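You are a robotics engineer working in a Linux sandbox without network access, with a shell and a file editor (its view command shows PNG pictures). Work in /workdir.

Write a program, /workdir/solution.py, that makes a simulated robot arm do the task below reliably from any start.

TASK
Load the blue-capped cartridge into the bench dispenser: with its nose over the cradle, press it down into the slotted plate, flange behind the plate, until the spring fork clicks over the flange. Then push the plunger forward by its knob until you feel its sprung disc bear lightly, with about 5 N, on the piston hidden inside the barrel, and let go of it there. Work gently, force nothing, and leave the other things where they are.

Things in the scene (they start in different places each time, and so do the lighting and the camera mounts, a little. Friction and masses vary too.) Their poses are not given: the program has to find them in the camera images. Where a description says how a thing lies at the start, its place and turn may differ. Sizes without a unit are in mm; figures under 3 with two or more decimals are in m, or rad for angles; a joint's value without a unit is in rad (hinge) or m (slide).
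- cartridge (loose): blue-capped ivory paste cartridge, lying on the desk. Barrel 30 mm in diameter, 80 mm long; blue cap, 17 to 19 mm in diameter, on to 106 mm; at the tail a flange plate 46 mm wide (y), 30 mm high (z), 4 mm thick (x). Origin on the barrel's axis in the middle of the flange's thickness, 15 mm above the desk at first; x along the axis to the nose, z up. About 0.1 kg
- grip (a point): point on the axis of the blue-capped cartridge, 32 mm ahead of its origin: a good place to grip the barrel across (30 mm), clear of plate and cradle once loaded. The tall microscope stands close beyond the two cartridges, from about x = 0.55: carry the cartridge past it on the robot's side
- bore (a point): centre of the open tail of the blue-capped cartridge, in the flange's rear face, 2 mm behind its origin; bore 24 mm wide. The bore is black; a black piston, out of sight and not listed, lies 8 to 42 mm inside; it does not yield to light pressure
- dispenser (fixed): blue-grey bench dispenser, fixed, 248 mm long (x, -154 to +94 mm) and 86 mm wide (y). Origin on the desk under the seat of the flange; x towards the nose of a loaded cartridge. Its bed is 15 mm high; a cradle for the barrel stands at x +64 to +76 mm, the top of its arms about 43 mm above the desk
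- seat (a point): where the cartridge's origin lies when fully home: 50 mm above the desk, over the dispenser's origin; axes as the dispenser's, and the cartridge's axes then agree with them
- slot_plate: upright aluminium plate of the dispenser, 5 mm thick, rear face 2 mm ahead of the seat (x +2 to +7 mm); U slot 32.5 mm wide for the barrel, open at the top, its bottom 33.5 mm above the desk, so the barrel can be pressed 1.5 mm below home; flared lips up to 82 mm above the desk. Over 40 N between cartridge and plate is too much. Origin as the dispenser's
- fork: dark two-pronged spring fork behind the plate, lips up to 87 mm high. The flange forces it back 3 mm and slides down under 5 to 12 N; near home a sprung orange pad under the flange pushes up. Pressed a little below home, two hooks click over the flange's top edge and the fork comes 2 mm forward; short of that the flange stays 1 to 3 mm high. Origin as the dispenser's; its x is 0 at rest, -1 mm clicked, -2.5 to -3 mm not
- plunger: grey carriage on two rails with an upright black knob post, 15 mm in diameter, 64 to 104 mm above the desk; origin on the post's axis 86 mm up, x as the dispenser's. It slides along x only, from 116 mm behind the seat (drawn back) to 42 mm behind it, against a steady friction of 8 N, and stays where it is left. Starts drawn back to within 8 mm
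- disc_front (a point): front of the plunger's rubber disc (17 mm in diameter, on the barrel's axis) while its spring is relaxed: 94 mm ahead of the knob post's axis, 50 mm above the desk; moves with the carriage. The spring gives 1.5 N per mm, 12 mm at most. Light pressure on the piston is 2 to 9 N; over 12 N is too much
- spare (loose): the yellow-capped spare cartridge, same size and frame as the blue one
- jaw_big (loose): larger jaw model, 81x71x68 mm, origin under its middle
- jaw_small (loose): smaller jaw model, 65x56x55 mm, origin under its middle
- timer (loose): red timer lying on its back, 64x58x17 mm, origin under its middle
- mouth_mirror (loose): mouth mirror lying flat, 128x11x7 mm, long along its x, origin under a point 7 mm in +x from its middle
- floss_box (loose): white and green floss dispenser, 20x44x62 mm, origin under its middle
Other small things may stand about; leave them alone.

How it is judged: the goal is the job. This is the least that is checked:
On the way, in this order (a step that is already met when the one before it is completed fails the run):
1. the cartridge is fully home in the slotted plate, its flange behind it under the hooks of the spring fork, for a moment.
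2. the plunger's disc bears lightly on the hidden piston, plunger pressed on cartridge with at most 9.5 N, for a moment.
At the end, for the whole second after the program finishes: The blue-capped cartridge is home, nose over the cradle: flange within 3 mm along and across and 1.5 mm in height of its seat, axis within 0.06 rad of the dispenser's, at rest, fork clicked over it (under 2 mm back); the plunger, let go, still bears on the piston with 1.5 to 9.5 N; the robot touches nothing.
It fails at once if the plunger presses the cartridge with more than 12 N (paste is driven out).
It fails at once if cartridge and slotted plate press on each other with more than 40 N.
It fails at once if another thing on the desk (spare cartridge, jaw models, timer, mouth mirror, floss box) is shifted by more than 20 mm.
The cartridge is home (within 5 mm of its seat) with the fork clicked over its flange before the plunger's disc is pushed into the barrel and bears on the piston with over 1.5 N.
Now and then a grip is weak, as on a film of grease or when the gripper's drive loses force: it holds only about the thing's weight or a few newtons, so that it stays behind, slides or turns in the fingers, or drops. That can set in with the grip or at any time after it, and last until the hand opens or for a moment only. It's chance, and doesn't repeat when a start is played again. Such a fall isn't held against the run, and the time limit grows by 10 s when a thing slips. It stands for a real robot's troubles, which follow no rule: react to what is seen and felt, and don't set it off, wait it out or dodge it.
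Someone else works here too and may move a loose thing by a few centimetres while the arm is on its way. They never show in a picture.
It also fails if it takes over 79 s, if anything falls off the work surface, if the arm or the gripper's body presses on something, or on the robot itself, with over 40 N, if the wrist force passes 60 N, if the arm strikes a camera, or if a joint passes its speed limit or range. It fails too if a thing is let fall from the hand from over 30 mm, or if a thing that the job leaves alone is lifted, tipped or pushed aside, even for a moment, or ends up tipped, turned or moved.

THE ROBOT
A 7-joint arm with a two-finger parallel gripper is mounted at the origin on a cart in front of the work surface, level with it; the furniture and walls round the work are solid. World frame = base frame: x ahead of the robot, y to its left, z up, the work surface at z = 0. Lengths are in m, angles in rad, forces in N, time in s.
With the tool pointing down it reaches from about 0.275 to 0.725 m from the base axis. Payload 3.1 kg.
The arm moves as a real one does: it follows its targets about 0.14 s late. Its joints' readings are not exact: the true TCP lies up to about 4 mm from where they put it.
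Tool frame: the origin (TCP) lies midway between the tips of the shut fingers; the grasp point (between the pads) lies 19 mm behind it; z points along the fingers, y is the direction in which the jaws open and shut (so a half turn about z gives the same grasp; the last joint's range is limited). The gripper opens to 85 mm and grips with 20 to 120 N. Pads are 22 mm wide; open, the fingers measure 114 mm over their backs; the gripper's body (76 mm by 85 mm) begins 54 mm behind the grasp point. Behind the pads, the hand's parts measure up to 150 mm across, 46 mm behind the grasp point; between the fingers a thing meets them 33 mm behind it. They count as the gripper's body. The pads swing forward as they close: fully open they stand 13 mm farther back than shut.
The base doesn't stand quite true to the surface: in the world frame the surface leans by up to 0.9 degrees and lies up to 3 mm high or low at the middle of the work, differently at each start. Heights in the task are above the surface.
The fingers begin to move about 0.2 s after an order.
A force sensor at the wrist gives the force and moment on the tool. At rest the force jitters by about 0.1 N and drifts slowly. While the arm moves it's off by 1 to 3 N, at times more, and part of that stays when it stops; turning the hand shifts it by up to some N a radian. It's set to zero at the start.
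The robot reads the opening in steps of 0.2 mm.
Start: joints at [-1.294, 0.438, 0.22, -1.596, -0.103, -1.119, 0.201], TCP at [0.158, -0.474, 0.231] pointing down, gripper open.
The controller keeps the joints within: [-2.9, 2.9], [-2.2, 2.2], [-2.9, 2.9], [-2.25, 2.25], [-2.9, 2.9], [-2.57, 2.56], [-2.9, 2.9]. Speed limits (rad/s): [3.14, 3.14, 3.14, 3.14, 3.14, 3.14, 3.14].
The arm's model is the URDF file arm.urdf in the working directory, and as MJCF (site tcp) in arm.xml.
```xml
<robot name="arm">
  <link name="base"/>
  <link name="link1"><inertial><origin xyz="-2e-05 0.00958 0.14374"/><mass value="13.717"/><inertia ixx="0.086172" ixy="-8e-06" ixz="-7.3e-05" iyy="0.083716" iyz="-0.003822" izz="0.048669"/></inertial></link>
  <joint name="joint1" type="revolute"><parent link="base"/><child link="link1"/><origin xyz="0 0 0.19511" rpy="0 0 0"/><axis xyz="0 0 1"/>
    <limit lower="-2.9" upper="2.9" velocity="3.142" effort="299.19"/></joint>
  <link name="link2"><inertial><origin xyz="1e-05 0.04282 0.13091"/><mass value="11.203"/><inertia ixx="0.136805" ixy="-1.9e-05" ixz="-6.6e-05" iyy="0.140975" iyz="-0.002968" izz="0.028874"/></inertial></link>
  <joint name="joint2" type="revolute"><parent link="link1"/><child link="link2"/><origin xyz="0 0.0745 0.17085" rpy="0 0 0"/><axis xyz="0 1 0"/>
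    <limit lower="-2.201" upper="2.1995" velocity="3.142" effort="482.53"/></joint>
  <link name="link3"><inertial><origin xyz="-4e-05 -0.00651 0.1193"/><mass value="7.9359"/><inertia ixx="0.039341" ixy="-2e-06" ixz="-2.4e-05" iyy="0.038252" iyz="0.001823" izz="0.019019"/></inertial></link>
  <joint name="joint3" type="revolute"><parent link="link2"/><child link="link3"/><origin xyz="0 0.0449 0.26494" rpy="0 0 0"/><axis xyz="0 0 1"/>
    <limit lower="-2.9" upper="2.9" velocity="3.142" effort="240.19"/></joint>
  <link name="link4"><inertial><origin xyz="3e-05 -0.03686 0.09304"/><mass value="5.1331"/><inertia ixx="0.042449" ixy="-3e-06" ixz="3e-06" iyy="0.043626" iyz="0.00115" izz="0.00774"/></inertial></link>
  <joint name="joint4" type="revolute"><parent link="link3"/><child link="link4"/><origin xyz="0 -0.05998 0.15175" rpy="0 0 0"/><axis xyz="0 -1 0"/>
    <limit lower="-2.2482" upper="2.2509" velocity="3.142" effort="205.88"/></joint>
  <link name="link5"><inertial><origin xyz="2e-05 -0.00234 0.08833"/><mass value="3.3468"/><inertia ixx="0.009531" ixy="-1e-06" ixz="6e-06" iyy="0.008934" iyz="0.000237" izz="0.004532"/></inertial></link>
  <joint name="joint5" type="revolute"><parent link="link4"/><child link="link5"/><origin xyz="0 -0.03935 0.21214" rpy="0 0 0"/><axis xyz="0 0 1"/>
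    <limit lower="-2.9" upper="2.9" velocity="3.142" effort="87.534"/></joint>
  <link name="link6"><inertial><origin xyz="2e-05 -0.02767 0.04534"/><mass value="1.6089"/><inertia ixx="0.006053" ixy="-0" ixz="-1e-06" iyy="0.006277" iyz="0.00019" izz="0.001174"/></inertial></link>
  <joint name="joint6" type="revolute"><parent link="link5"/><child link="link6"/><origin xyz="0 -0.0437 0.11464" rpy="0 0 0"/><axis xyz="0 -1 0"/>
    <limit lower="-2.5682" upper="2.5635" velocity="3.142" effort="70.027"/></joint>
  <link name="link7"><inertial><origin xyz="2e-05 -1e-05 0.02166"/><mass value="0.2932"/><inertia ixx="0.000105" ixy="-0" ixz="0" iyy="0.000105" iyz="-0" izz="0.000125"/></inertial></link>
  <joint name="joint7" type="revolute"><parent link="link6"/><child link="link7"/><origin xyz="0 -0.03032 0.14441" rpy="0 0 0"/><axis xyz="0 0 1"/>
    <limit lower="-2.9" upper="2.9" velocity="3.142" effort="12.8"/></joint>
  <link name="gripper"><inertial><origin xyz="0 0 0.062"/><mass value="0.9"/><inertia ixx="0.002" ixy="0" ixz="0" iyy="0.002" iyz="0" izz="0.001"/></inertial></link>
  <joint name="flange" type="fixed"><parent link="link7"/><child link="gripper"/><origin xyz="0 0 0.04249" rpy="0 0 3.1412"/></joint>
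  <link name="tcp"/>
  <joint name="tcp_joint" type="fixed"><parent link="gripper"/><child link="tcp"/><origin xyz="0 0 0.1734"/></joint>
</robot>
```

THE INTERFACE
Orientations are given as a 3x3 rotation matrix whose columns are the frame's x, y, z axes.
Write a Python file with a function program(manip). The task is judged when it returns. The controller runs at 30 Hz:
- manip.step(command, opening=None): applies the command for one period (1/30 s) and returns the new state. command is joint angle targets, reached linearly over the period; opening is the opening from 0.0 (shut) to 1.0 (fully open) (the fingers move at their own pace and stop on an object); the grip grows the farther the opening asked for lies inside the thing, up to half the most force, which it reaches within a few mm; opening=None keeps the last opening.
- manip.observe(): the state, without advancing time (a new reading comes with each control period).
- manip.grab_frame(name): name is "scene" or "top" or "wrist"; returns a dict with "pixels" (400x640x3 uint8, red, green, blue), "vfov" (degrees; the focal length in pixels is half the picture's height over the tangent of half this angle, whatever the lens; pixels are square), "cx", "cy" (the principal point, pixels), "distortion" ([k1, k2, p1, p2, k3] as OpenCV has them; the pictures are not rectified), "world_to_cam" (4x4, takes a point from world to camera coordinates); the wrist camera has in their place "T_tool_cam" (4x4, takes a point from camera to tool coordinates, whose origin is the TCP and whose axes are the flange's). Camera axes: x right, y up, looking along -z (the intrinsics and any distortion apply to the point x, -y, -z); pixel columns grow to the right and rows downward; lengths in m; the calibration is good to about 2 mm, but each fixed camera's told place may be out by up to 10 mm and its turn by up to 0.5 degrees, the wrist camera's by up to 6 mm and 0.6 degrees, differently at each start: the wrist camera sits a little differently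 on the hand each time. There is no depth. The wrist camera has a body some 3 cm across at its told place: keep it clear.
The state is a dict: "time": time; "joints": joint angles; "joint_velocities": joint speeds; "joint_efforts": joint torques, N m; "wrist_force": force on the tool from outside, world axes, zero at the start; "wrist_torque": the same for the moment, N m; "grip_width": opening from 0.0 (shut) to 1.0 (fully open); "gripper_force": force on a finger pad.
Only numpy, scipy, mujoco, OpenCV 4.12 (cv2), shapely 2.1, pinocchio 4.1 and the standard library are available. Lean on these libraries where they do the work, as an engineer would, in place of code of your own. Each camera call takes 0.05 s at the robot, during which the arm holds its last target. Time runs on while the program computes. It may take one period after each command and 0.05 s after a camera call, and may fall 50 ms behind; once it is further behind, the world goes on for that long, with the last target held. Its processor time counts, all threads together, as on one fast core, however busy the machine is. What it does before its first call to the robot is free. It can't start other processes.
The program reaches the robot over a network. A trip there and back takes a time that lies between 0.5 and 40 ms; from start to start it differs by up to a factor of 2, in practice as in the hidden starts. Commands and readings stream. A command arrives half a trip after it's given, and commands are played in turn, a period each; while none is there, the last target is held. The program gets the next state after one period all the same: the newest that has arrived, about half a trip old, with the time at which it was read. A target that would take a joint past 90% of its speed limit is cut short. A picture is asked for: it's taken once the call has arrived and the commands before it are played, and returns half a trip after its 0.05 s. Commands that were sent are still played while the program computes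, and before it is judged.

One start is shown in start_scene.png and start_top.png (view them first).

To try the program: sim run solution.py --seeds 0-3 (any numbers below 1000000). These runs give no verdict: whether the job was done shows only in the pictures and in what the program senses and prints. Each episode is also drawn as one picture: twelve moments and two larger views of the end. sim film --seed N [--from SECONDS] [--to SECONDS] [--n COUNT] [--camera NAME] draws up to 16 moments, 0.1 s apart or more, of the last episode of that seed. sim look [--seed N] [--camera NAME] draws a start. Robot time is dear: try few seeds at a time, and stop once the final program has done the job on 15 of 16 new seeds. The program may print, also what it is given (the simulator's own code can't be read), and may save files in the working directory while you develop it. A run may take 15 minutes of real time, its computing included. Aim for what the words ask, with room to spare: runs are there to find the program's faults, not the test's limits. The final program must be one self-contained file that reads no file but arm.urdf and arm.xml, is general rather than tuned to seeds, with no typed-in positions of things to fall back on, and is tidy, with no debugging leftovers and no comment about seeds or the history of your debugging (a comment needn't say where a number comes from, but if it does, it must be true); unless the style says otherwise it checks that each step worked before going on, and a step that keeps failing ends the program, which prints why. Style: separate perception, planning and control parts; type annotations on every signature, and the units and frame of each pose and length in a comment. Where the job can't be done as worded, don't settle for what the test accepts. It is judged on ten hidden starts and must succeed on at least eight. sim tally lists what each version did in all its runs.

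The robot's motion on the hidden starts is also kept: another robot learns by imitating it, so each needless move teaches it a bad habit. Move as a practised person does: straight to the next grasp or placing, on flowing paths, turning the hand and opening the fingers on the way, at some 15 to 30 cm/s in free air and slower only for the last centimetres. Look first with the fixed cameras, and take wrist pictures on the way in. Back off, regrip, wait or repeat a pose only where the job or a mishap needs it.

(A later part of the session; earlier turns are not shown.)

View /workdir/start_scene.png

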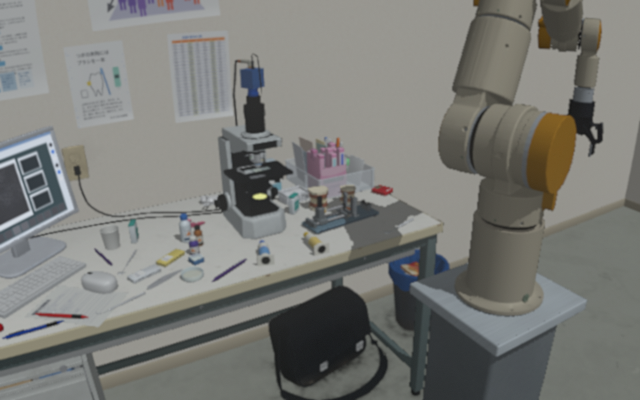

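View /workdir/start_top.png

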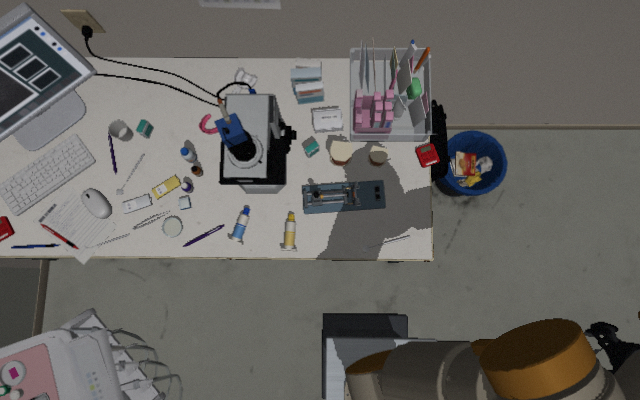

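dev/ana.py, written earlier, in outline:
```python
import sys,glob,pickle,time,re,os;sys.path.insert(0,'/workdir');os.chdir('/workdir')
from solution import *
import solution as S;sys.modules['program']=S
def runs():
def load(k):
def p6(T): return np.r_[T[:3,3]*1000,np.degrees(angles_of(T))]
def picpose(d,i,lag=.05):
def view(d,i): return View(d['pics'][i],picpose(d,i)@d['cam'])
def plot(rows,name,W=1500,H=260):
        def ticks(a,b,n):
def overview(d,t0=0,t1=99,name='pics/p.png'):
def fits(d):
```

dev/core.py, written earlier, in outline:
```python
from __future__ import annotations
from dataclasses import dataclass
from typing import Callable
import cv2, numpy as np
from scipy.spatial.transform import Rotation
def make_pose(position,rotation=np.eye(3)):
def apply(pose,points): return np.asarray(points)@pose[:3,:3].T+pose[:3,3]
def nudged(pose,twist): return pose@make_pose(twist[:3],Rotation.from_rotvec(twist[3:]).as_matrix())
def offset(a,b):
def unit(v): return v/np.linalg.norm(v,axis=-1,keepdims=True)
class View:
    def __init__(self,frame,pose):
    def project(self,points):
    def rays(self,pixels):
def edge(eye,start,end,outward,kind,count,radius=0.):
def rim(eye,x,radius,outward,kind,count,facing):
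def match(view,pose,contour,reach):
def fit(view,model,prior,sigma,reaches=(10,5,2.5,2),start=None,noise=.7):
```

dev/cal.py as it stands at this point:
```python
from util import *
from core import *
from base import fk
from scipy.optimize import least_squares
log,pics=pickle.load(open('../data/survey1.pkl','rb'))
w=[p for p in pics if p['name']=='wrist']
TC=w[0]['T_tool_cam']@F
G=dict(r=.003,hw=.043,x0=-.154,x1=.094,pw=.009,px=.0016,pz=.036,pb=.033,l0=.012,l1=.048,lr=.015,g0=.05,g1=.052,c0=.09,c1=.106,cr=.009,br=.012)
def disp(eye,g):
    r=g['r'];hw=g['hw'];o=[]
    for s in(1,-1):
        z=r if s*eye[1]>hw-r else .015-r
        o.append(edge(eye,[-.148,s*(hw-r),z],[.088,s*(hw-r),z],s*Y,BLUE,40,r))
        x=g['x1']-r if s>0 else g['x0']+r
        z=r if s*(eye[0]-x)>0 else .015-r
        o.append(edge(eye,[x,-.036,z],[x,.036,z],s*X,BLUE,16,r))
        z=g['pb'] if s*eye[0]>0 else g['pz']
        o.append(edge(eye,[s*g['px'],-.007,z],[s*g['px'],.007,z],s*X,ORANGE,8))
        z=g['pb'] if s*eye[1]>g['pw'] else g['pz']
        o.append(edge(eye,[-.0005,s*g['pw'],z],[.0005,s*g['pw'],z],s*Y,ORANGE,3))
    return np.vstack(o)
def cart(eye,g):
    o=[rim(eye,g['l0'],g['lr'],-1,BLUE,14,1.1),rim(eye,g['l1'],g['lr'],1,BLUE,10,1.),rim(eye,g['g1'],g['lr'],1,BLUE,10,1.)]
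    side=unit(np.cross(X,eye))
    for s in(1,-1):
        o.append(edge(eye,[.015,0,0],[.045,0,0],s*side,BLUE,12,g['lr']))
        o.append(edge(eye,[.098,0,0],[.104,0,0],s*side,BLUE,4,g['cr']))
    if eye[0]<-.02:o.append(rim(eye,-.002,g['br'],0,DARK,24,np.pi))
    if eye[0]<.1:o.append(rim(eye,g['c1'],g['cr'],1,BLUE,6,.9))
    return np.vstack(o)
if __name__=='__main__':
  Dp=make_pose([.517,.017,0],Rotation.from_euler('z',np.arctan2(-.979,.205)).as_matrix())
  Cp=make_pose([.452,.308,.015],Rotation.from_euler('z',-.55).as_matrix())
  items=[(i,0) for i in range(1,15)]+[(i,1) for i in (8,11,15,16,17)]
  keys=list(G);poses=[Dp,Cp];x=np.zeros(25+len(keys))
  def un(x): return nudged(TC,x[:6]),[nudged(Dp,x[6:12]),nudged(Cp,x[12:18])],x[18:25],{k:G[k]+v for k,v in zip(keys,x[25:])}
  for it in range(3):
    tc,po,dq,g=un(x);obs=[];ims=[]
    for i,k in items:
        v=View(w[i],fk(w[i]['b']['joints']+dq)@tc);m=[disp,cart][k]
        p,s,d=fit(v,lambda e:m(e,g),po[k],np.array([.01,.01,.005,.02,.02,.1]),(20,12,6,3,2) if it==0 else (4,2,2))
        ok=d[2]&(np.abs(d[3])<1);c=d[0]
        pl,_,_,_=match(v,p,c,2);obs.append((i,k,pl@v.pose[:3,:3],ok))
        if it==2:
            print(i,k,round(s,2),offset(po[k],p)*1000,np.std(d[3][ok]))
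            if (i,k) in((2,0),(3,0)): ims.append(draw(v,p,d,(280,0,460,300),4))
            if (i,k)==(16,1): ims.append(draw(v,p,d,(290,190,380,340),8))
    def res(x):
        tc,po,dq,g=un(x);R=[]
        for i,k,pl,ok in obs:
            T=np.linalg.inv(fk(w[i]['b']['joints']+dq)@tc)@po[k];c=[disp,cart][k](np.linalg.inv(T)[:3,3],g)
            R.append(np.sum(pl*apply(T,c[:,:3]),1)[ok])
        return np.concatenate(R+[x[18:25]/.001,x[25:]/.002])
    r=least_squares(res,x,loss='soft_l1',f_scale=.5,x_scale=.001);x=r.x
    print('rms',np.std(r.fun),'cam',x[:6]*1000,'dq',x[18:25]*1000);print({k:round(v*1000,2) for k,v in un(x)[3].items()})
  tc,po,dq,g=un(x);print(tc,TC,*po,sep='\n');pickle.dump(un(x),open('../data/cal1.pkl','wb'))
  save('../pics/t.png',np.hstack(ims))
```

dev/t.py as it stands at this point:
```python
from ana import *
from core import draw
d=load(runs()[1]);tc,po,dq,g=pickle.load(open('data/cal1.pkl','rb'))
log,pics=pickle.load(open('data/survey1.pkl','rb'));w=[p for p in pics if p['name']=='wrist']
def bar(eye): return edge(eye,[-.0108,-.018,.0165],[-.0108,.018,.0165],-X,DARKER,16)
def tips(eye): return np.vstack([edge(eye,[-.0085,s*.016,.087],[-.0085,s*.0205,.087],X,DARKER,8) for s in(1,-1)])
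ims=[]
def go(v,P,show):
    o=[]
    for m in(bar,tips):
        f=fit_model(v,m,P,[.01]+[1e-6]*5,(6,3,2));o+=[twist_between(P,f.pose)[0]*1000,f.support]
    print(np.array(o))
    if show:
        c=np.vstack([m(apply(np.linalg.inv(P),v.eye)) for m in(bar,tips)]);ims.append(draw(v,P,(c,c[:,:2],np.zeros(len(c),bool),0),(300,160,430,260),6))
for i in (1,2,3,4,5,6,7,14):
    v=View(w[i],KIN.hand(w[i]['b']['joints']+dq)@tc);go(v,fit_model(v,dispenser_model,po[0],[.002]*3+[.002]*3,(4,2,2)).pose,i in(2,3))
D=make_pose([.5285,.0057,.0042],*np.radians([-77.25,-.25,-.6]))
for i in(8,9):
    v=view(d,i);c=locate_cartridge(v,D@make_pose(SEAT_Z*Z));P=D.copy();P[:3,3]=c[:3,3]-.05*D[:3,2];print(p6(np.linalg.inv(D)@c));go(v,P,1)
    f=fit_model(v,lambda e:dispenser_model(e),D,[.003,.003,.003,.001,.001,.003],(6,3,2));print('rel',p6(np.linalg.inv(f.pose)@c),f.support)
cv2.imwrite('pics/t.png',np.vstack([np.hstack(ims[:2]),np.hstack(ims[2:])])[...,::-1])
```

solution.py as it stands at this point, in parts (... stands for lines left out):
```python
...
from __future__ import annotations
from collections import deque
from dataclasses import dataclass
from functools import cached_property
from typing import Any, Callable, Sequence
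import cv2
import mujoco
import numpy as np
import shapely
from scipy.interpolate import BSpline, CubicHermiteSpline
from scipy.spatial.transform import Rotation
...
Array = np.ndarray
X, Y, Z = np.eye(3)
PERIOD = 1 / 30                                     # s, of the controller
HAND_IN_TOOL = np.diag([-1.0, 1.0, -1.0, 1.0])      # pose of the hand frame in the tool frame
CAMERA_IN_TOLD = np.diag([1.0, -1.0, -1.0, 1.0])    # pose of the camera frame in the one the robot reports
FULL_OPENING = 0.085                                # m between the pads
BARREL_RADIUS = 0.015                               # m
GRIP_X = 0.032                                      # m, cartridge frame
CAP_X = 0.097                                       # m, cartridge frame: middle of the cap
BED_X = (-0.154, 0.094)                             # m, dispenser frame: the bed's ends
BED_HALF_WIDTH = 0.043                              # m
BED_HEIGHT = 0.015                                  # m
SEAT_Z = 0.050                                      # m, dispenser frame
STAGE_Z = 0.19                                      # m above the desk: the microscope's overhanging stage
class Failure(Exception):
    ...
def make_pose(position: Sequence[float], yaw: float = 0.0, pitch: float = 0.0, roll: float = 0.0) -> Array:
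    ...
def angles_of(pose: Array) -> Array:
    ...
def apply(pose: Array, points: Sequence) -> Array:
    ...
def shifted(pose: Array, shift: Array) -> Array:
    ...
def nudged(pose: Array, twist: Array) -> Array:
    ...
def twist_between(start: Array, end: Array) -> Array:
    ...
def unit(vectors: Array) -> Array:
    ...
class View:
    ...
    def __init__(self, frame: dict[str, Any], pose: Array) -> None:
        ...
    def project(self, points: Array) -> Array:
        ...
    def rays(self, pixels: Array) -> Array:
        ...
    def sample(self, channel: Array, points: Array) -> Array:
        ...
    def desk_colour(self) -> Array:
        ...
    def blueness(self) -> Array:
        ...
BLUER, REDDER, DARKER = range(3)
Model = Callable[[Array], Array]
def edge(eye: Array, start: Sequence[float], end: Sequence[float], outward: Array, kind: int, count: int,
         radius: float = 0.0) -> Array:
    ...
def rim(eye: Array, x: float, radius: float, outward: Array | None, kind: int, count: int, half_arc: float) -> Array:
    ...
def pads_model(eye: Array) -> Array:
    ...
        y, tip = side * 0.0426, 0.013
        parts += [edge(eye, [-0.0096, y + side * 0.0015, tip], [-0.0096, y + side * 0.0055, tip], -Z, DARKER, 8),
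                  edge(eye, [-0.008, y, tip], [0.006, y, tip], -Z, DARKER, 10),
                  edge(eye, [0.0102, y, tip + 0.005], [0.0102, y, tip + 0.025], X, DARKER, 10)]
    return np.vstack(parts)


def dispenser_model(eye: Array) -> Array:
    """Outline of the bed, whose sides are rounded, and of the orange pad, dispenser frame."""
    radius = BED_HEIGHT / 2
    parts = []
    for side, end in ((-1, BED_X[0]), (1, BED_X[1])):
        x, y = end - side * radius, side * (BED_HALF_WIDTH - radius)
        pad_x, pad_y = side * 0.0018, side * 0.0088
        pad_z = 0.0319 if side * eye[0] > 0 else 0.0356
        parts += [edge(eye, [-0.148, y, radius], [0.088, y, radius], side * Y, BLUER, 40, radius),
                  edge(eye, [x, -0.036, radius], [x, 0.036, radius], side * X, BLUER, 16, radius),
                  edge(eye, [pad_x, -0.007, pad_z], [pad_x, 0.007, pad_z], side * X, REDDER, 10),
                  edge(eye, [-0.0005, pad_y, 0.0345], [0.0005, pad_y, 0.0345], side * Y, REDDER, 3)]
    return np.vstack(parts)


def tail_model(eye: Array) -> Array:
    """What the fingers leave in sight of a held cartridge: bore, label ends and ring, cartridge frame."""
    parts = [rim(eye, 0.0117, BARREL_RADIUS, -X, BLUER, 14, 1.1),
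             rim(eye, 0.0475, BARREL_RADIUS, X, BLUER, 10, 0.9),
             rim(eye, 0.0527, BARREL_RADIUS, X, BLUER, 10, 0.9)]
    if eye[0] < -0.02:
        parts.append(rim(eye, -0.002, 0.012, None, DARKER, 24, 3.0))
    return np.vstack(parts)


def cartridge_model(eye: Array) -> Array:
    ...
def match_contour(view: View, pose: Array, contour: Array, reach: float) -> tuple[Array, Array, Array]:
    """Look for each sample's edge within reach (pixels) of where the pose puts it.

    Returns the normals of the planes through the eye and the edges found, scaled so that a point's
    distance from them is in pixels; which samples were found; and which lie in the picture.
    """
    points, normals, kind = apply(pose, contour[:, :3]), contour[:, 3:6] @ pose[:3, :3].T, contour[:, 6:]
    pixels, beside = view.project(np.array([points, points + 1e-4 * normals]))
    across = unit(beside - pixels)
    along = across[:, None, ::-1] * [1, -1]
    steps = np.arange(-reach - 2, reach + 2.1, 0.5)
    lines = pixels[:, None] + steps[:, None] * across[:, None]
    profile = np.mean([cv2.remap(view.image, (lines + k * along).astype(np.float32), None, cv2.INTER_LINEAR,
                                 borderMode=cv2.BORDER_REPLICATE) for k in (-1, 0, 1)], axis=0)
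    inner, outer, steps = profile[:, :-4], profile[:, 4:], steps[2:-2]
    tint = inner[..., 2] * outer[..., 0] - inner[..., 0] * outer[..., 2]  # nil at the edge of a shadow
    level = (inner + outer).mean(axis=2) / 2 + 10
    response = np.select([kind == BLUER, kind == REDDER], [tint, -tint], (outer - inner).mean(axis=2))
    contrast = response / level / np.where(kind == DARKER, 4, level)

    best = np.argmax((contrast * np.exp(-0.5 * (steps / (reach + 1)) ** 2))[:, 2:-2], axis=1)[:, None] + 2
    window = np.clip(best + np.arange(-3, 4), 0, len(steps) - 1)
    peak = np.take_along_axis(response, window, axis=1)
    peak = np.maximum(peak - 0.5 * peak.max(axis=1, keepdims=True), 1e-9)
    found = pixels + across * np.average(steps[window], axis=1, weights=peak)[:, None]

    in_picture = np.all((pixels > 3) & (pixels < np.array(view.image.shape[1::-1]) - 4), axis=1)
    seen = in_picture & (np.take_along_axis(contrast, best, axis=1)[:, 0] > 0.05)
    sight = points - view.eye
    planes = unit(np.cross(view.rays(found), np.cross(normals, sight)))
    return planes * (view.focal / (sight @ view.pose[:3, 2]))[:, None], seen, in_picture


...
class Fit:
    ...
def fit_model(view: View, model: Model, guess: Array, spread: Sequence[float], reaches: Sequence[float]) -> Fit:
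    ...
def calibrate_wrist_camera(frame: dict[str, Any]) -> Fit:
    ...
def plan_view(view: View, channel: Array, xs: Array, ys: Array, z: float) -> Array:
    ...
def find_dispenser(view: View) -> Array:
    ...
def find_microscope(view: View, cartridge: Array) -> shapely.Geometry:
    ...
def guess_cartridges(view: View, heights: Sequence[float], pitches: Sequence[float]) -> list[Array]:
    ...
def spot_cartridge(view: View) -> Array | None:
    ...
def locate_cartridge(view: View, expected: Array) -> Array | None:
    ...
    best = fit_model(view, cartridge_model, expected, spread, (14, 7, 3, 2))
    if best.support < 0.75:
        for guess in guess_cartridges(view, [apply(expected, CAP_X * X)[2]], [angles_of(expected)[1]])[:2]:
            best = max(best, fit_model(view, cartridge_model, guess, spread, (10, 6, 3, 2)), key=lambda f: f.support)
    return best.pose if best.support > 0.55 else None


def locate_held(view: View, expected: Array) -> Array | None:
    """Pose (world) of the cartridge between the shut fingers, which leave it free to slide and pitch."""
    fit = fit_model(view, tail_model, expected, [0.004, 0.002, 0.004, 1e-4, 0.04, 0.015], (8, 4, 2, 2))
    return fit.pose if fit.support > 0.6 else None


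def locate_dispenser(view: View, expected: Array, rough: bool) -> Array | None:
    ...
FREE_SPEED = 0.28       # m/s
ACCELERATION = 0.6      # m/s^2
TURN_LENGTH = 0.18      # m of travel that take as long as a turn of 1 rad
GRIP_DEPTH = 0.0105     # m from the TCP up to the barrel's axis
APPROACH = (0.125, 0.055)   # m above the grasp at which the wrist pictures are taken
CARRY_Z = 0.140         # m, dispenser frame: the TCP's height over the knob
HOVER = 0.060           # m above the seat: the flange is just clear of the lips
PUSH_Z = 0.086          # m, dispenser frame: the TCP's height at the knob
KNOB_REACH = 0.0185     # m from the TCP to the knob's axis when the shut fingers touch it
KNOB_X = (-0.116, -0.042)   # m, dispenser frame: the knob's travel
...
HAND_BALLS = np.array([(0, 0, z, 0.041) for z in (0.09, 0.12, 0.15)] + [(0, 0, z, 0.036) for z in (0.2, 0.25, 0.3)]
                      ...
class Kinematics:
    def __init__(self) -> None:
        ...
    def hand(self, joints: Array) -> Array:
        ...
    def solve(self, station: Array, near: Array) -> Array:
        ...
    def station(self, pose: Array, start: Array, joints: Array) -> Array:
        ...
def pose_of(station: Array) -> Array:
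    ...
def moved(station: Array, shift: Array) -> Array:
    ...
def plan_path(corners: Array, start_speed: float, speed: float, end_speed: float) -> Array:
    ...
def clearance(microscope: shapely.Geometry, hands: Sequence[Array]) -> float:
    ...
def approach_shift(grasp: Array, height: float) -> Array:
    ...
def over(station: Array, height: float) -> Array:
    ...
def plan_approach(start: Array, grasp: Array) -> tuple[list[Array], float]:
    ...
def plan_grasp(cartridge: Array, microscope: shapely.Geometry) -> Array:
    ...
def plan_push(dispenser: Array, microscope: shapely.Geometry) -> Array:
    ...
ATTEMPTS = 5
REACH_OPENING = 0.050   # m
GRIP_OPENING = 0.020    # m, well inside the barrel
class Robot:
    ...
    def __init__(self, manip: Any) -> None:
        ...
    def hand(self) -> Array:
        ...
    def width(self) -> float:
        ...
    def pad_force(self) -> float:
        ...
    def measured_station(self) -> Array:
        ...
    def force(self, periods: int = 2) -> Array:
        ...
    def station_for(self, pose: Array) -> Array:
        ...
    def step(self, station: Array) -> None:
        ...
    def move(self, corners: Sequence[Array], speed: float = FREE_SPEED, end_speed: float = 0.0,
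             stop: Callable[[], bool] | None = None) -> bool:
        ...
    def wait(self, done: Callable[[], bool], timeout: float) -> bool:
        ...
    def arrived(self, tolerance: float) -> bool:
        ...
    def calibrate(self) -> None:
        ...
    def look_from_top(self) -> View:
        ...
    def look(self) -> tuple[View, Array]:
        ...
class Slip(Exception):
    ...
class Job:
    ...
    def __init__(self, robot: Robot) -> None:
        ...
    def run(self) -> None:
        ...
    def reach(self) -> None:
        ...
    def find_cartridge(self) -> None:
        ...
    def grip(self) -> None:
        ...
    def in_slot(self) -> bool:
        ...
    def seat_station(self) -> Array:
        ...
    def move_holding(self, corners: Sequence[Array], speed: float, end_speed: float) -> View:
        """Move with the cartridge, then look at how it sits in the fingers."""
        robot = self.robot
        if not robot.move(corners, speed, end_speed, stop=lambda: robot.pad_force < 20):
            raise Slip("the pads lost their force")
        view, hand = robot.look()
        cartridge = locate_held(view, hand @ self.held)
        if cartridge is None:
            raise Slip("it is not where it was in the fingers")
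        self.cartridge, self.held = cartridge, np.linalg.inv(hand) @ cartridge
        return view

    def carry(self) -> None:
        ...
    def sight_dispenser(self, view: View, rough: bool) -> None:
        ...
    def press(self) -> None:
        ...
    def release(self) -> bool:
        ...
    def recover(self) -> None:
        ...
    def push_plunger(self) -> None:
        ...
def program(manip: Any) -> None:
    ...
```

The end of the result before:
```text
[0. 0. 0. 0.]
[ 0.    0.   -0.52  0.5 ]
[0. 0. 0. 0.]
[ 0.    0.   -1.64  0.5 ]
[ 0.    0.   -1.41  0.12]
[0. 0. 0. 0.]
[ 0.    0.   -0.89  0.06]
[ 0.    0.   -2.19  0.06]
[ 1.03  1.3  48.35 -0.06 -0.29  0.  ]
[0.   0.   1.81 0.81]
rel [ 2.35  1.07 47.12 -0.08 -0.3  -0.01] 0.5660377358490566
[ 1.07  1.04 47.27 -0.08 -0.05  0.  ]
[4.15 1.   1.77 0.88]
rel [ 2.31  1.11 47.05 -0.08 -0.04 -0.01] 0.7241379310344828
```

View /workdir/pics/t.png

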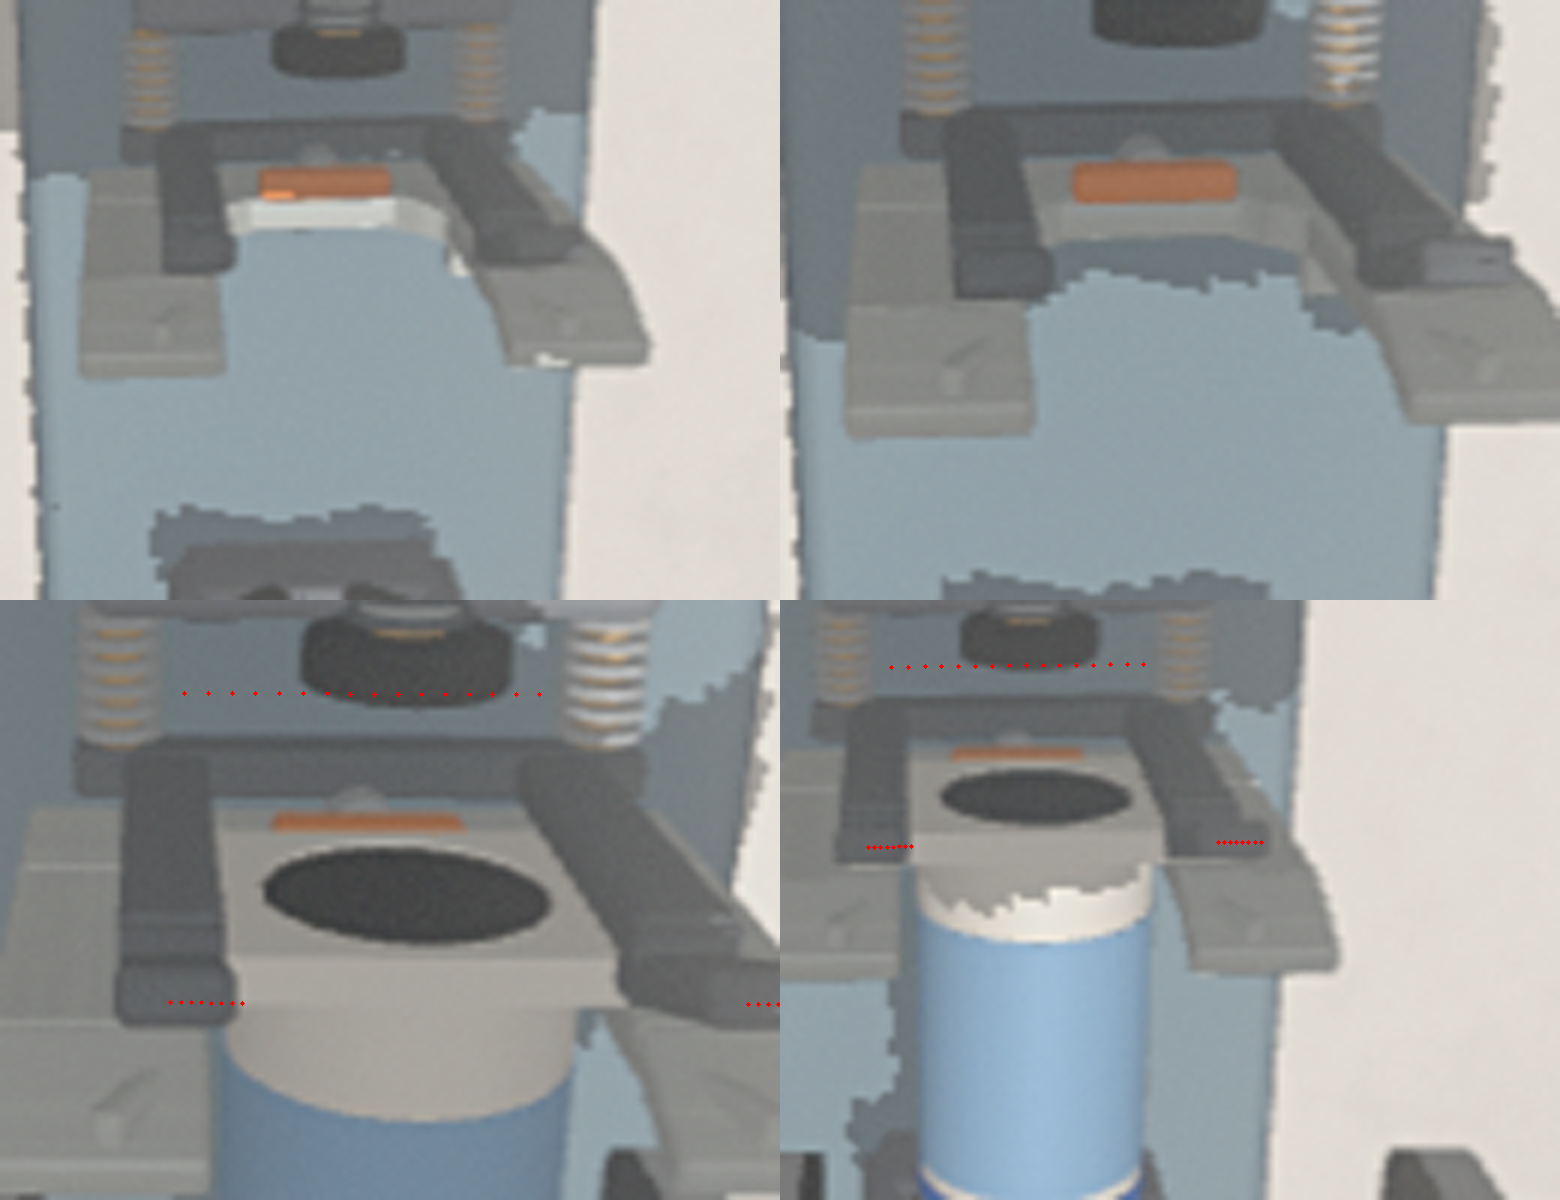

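```bash
cd /workdir/dev; python3 - <<'E'
s=open('cal.py').read()
s=s.replace("G=dict(r=.003,","G=dict(r=.004,zb=.004,fb=-.0085,ft=-.0075,").replace("pz=.036,pb=.033","pz=.038,pb=.034").replace("z=r if s*eye[1]>hw-r","z=g['zb']+r if s*eye[1]>hw-r").replace("z=r if s*(eye[0]-x)>0","z=g['zb']+r if s*(eye[0]-x)>0")
s=s.replace("    return np.vstack(o)\ndef cart","""    if eye[0]<-.03:
        o.append(edge(eye,[g['fb'],-.018,.0165],[g['fb'],.018,.0165],-X,DARK,10))
        o+=[edge(eye,[g['ft'],s*.0165,.087],[g['ft'],s*.0205,.087],X,DARK,4) for s in(1,-1)]
    return np.vstack(o)
def cart""").replace("c1=.106,cr=.009","c1=.1036,cr=.0086").replace("g1=.052","g1=.0527").replace("cal1.pkl","cal2.pkl").replace("for it in range(3)","for it in range(4)").replace("it==2","it==3")
s=s.replace("Dp=make_pose([.517,.017,0]","Dp=make_pose([.526,.006,0]").replace("make_pose([.452,.308,.015]","make_pose([.462,.3,.015]").replace("(20,12,6,3,2) if it==0","(12,6,3,2) if it==0")
s+="  print('cart in disp',np.linalg.inv(po[0])[2]@po[1][:,3])\n"
open('cal2.py','w').write(s)
E
python3 cal2.py | sed 's/np.float64//g' | tail -42 | grep -v '^ *\[' 
```

View /workdir/pics/t.png

```text
Traceback (most recent call last):
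  File "/workdir/dev/cal2.py", line 57, in <module>
    r=least_squares(res,x,loss='soft_l1',f_scale=.5,x_scale=.001);x=r.x
  File "/workdir/dev/cal2.py", line 55, in res
    R.append(np.sum(pl*apply(T,c[:,:3]),1)[ok])
                    ~~^~~~~~~~~~~~~~~~~
ValueError: operands could not be broadcast together with shapes (134,3) (152,3)
```

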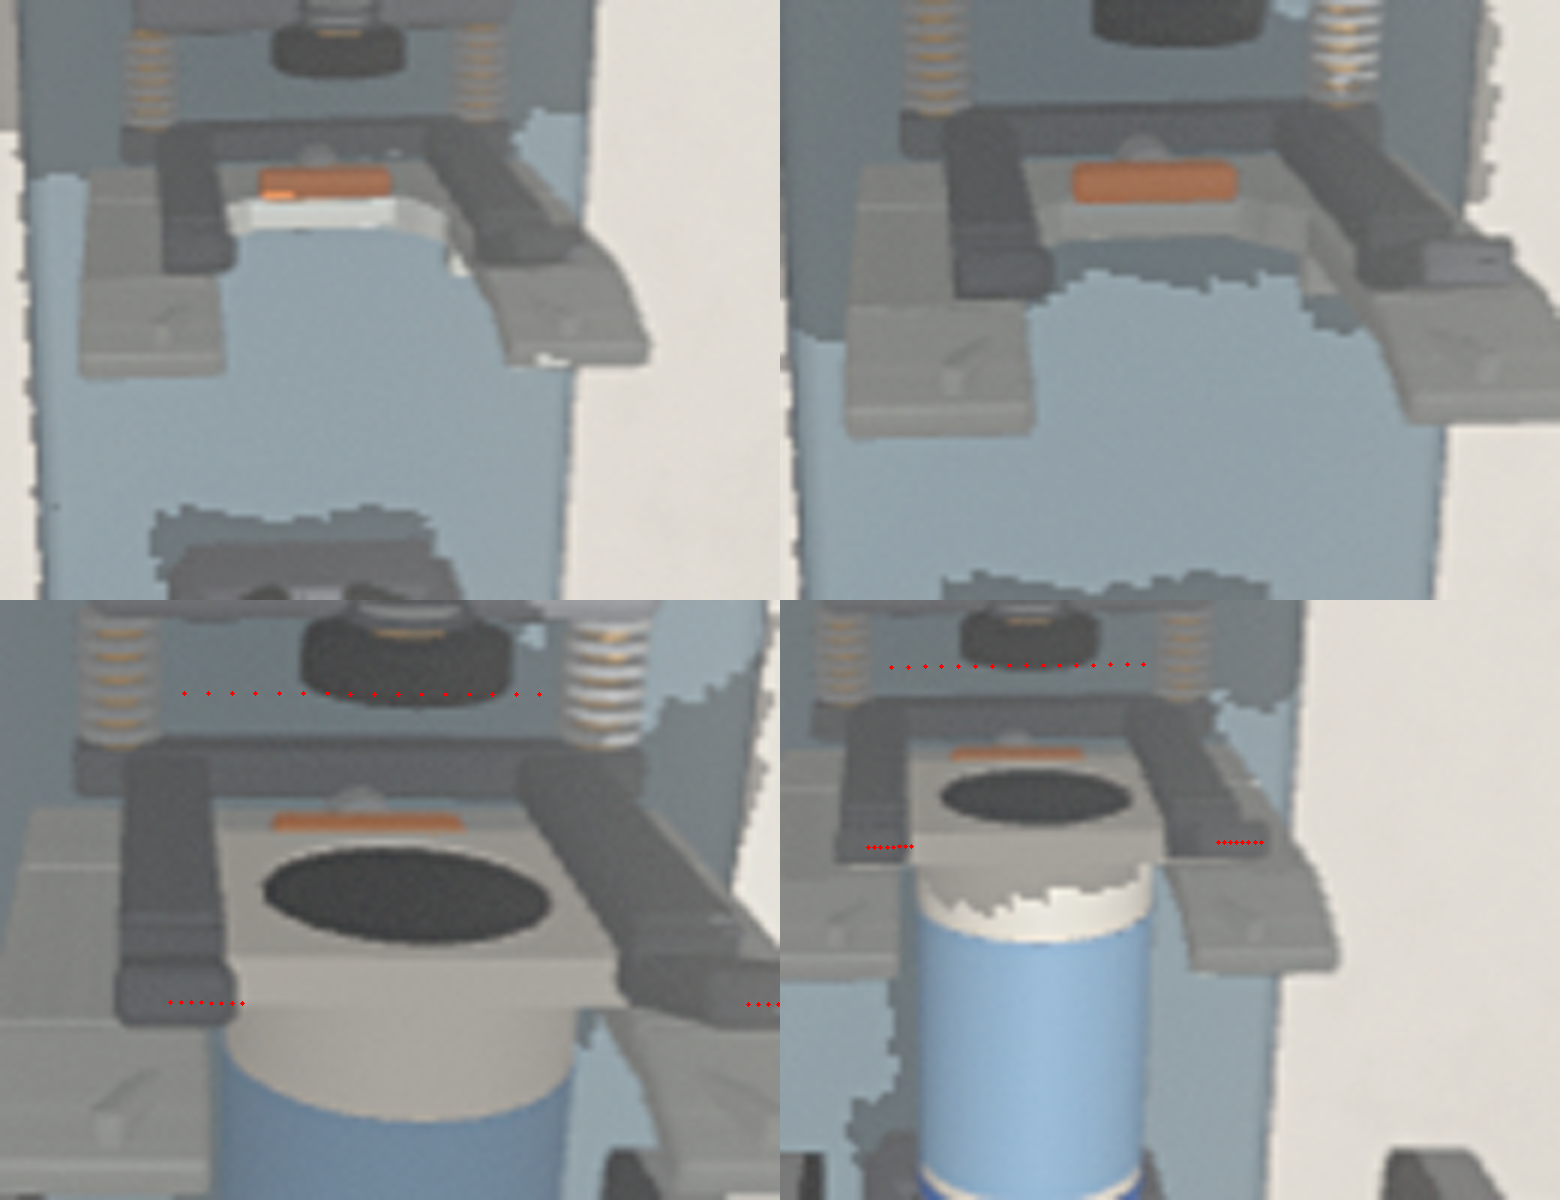

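```bash
cd /workdir/dev; sed -i 's/if eye\[0\]<-.03:/if eye[0]<-.04 and abs(eye[1])<.05:/; s/(280,0,460,300),4/(290,130,440,250),7/; s/(290,190,380,340),8/(300,200,370,320),7/' cal2.py; python3 cal2.py | sed 's/np.float64//g' | tail -42 | grep -v '^ *\[' 
```

```text
rms 0.23385241140666851 cam [ 3.6616 -4.431   1.483   1.05    0.8378  8.0628] dq [-0.      1.2934  1.1038 -3.1203 -1.5919  0.0864  0.    ]
{'r': (4.59), 'zb': (4.41), 'fb': (-7.97), 'ft': (-9.08), 'hw': (42.94), 'x0': (-153.85), 'x1': (94.47), 'pw': (8.79), 'px': (1.76), 'pz': (37.61), 'pb': (33.82), 'l0': (11.65), 'l1': (47.47), 'lr': (15.05), 'g0': (50.0), 'g1': (52.72), 'c0': (90.0), 'c1': (103.55), 'cr': (8.64), 'br': (11.98)}
rms 0.2323819736445374 cam [ 3.6825 -4.4252  1.489   1.0271  0.7802  8.0093] dq [-0.      1.6775  0.8006 -2.9593 -1.544   0.0979  0.    ]
{'r': (4.24), 'zb': (4.94), 'fb': (-7.68), 'ft': (-9.07), 'hw': (42.93), 'x0': (-153.83), 'x1': (94.46), 'pw': (8.79), 'px': (1.76), 'pz': (37.84), 'pb': (34.05), 'l0': (11.64), 'l1': (47.46), 'lr': (15.05), 'g0': (50.0), 'g1': (52.71), 'c0': (90.0), 'c1': (103.55), 'cr': (8.64), 'br': (11.98)}
1 0 0.88 [-0.1756 -0.0707  0.1634 -5.7748  6.1369 -0.0058] 0.24970144677946957
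2 0 0.83 [-0.1005 -0.1649  0.2144 -0.9348 -0.2456 -0.3653] 0.1433552392798704
3 0 0.79 [-0.2307  0.0226  0.445  -0.2099 -0.2294  0.0701] 0.13136830375105127
4 0 0.83 [-0.1863 -0.0301  0.1709 -1.9149  0.1234  0.2254] 0.15474089517045594
5 0 0.88 [ 0.0043  0.0748 -0.0635  1.0168 -0.7529  0.0955] 0.1742427407189917
6 0 0.83 [-0.1332 -0.0082  0.3013 -1.1864  1.4127 -0.9042] 0.2283057392090294
7 0 0.86 [ 0.1831 -0.0021 -0.1853 -5.6128  1.3746  0.0361] 0.21000740241166
8 0 0.89 [ 0.1648 -0.1113 -0.6092 -2.8031  1.2664 -0.3818] 0.1583776348492827
9 0 0.75 [-0.0718  0.1205  0.1432 -0.388  -2.8699  0.6324] 0.22363311906896052
10 0 0.88 [-0.0821 -0.0013  0.0287  2.6229 -0.5083  1.1141] 0.17711550265226908
11 0 0.85 [ 0.1546  0.0409 -0.7529  0.4104  2.4464 -0.8822] 0.15870068647917315
12 0 0.9 [-0.0486  0.1029  0.0324  0.7702  0.48    0.0802] 0.12449222039280673
13 0 0.87 [-0.0164 -0.0794 -0.0442  0.8483  0.7464  0.1145] 0.15425796547331835
14 0 0.77 [-0.1894 -0.0655  0.5095  2.0399 -3.992   0.3443] 0.1801270172035998
8 1 0.97 [ 0.2117 -0.1083  0.0964  0.1273 -3.0132 -4.4716] 0.09043183644876898
11 1 0.98 [-0.3959  0.8028 -0.6151 -0.0447  0.5405 -0.9692] 0.17756994174275864
15 1 0.97 [ 0.1985  0.2874 -0.425  -0.2218 -0.5263  1.0523] 0.2293129612046013
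16 1 0.97 [-0.0511 -0.1044  0.0267 -0.0585  0.7687  0.7596] 0.19063969465129563
17 1 0.94 [-0.1248 -0.0896  0.2304  0.3609 -1.9088 -0.4514] 0.15575504930000908
rms 0.23228494373781594 cam [ 3.6777 -4.4323  1.4901  1.0049  0.7947  8.0091] dq [ 0.      1.6662  0.8281 -2.9607 -1.5514  0.0912 -0.    ]
{'r': (4.25), 'zb': (4.93), 'fb': (-7.64), 'ft': (-9.1), 'hw': (42.93), 'x0': (-153.84), 'x1': (94.46), 'pw': (8.79), 'px': (1.76), 'pz': (37.83), 'pb': (34.04), 'l0': (11.64), 'l1': (47.46), 'lr': (15.05), 'g0': (50.0), 'g1': (52.71), 'c0': (90.0), 'c1': (103.55), 'cr': (8.64), 'br': (11.98)}
cart in disp 0.015397397369680611
```

```bash
cd /workdir; python3 - <<'E'
s=open('solution.py').read()
i=s.index('def dispenser_model');j=s.index('def tail_model')
s=s[:i]+'''def dispenser_model(eye: Array) -> Array:
    """Outline of the bed, a slab on feet with rounded edges, and of the orange pad, dispenser frame."""
    radius = 0.0042
    lower, upper = 0.005 + radius, BED_HEIGHT - radius
    parts = []
    for side, end in ((-1, BED_X[0]), (1, BED_X[1])):
        x, y = end - side * radius, side * (BED_HALF_WIDTH - radius)
        end_z = lower if side * (eye[0] - x) > 0 else upper
        side_z = lower if side * (eye[1] - y) > 0 else upper
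        pad_x, pad_y, pad_z = side * 0.0018, side * 0.0088, 0.034 if side * eye[0] > 0 else 0.038
        parts += [edge(eye, [-0.148, y, side_z], [0.088, y, side_z], side * Y, BLUER, 40, radius),
                  edge(eye, [x, -0.036, end_z], [x, 0.036, end_z], side * X, BLUER, 16, radius),
                  edge(eye, [pad_x, -0.007, pad_z], [pad_x, 0.007, pad_z], side * X, REDDER, 10),
                  edge(eye, [-0.0005, pad_y, 0.0365], [0.0005, pad_y, 0.0365], side * Y, REDDER, 3)]
    return np.vstack(parts)


'''+s[j:]
s=s.replace("np.where(kind == DARKER, 4, level)","np.where(kind == DARKER, 3, level)")
open('solution.py','w').write(s)
t=open('dev/t.py').read()
t=t.replace('cal1','cal2').replace("+dq)@tc","+dq)@HAND_IN_TOOL@tc").replace('-.0108','-.0065').replace('-.0085','-.005').replace('.0042]','.0018]').replace('s*.016,','s*.0175,').replace('s*.0205','s*.0215').replace("(300,160,430,260)","(300,160,450,260)")
open('dev/t.py','w').write(t)
E
python3 dev/t.py
```

View /workdir/pics/t.png

```text
[-1.01  0.69  1.95  1.  ]
[1.68 1.   0.84 1.  ]
[1.74 1.   0.64 0.69]
[1.69 1.   0.64 0.94]
[-2.06  0.44 -4.07  0.94]
[ 2.2   0.75 -3.77  0.94]
[-1.6   0.5   0.05  0.5 ]
[-1.39  0.38 -0.37  0.69]
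[ 1.04  1.27 50.74 -0.06 -0.29  0.  ]
[ 0.04  1.   -1.69  0.88]
rel [ 2.12  1.03 49.97 -0.08 -0.31 -0.01] 0.5754716981132075
[ 1.08  1.02 49.66 -0.09 -0.05  0.  ]
[-0.14  1.   -1.71  0.94]
rel [ 2.08  1.1  50.04 -0.08 -0.05 -0.01] 0.7327586206896551
```

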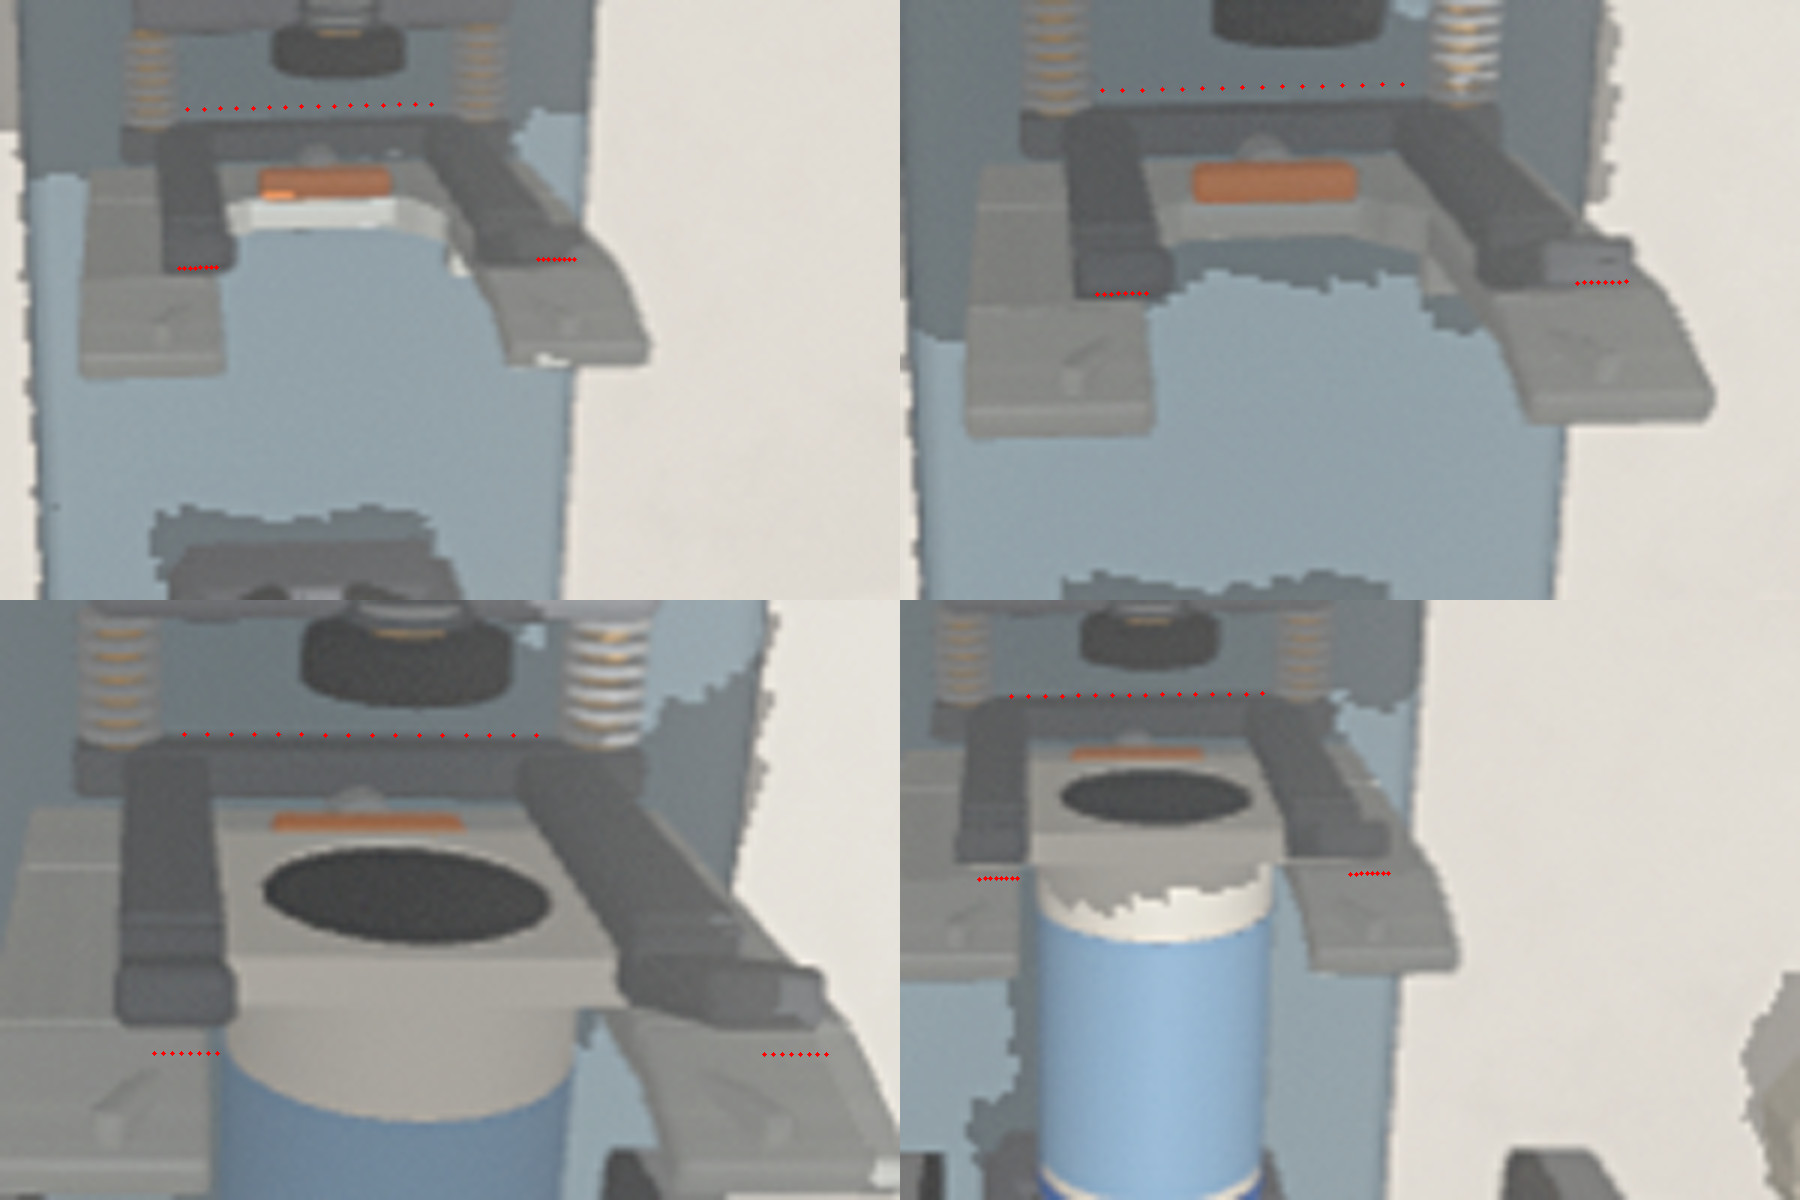

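```bash
cd /workdir; cat > dev/t.py <<'E'
from ana import *
from core import draw
d=load(runs()[1]);D=make_pose([.5285,.0057,.0018],*np.radians([-77.25,-.25,-.6]));ims=[]
for i in(6,8):
    v=view(d,i);c=locate_cartridge(v,D@make_pose(SEAT_Z*Z)) if i==8 else [f[4] for f in d['fits'] if f[2]=='locate_held'][-1]
    e=apply(np.linalg.inv(c),v.eye)
    k=np.vstack([edge(e,[x,-.023,z],[x,.023,z],X,0,20) for x,z in((-.002,.015),(.002,.015),(-.002,-.015))]+[edge(e,[-.002,y,-.015],[-.002,y,.015],Y,0,10) for y in(-.023,.023)]+[tail_model(e)])
    ims.append(draw(v,c,(k,k[:,:2],np.zeros(len(k),bool),0),(295,185,425,335),7))
cv2.imwrite('pics/t.png',np.hstack(ims)[...,::-1])
E
python3 dev/t.py
```

View /workdir/pics/t.png

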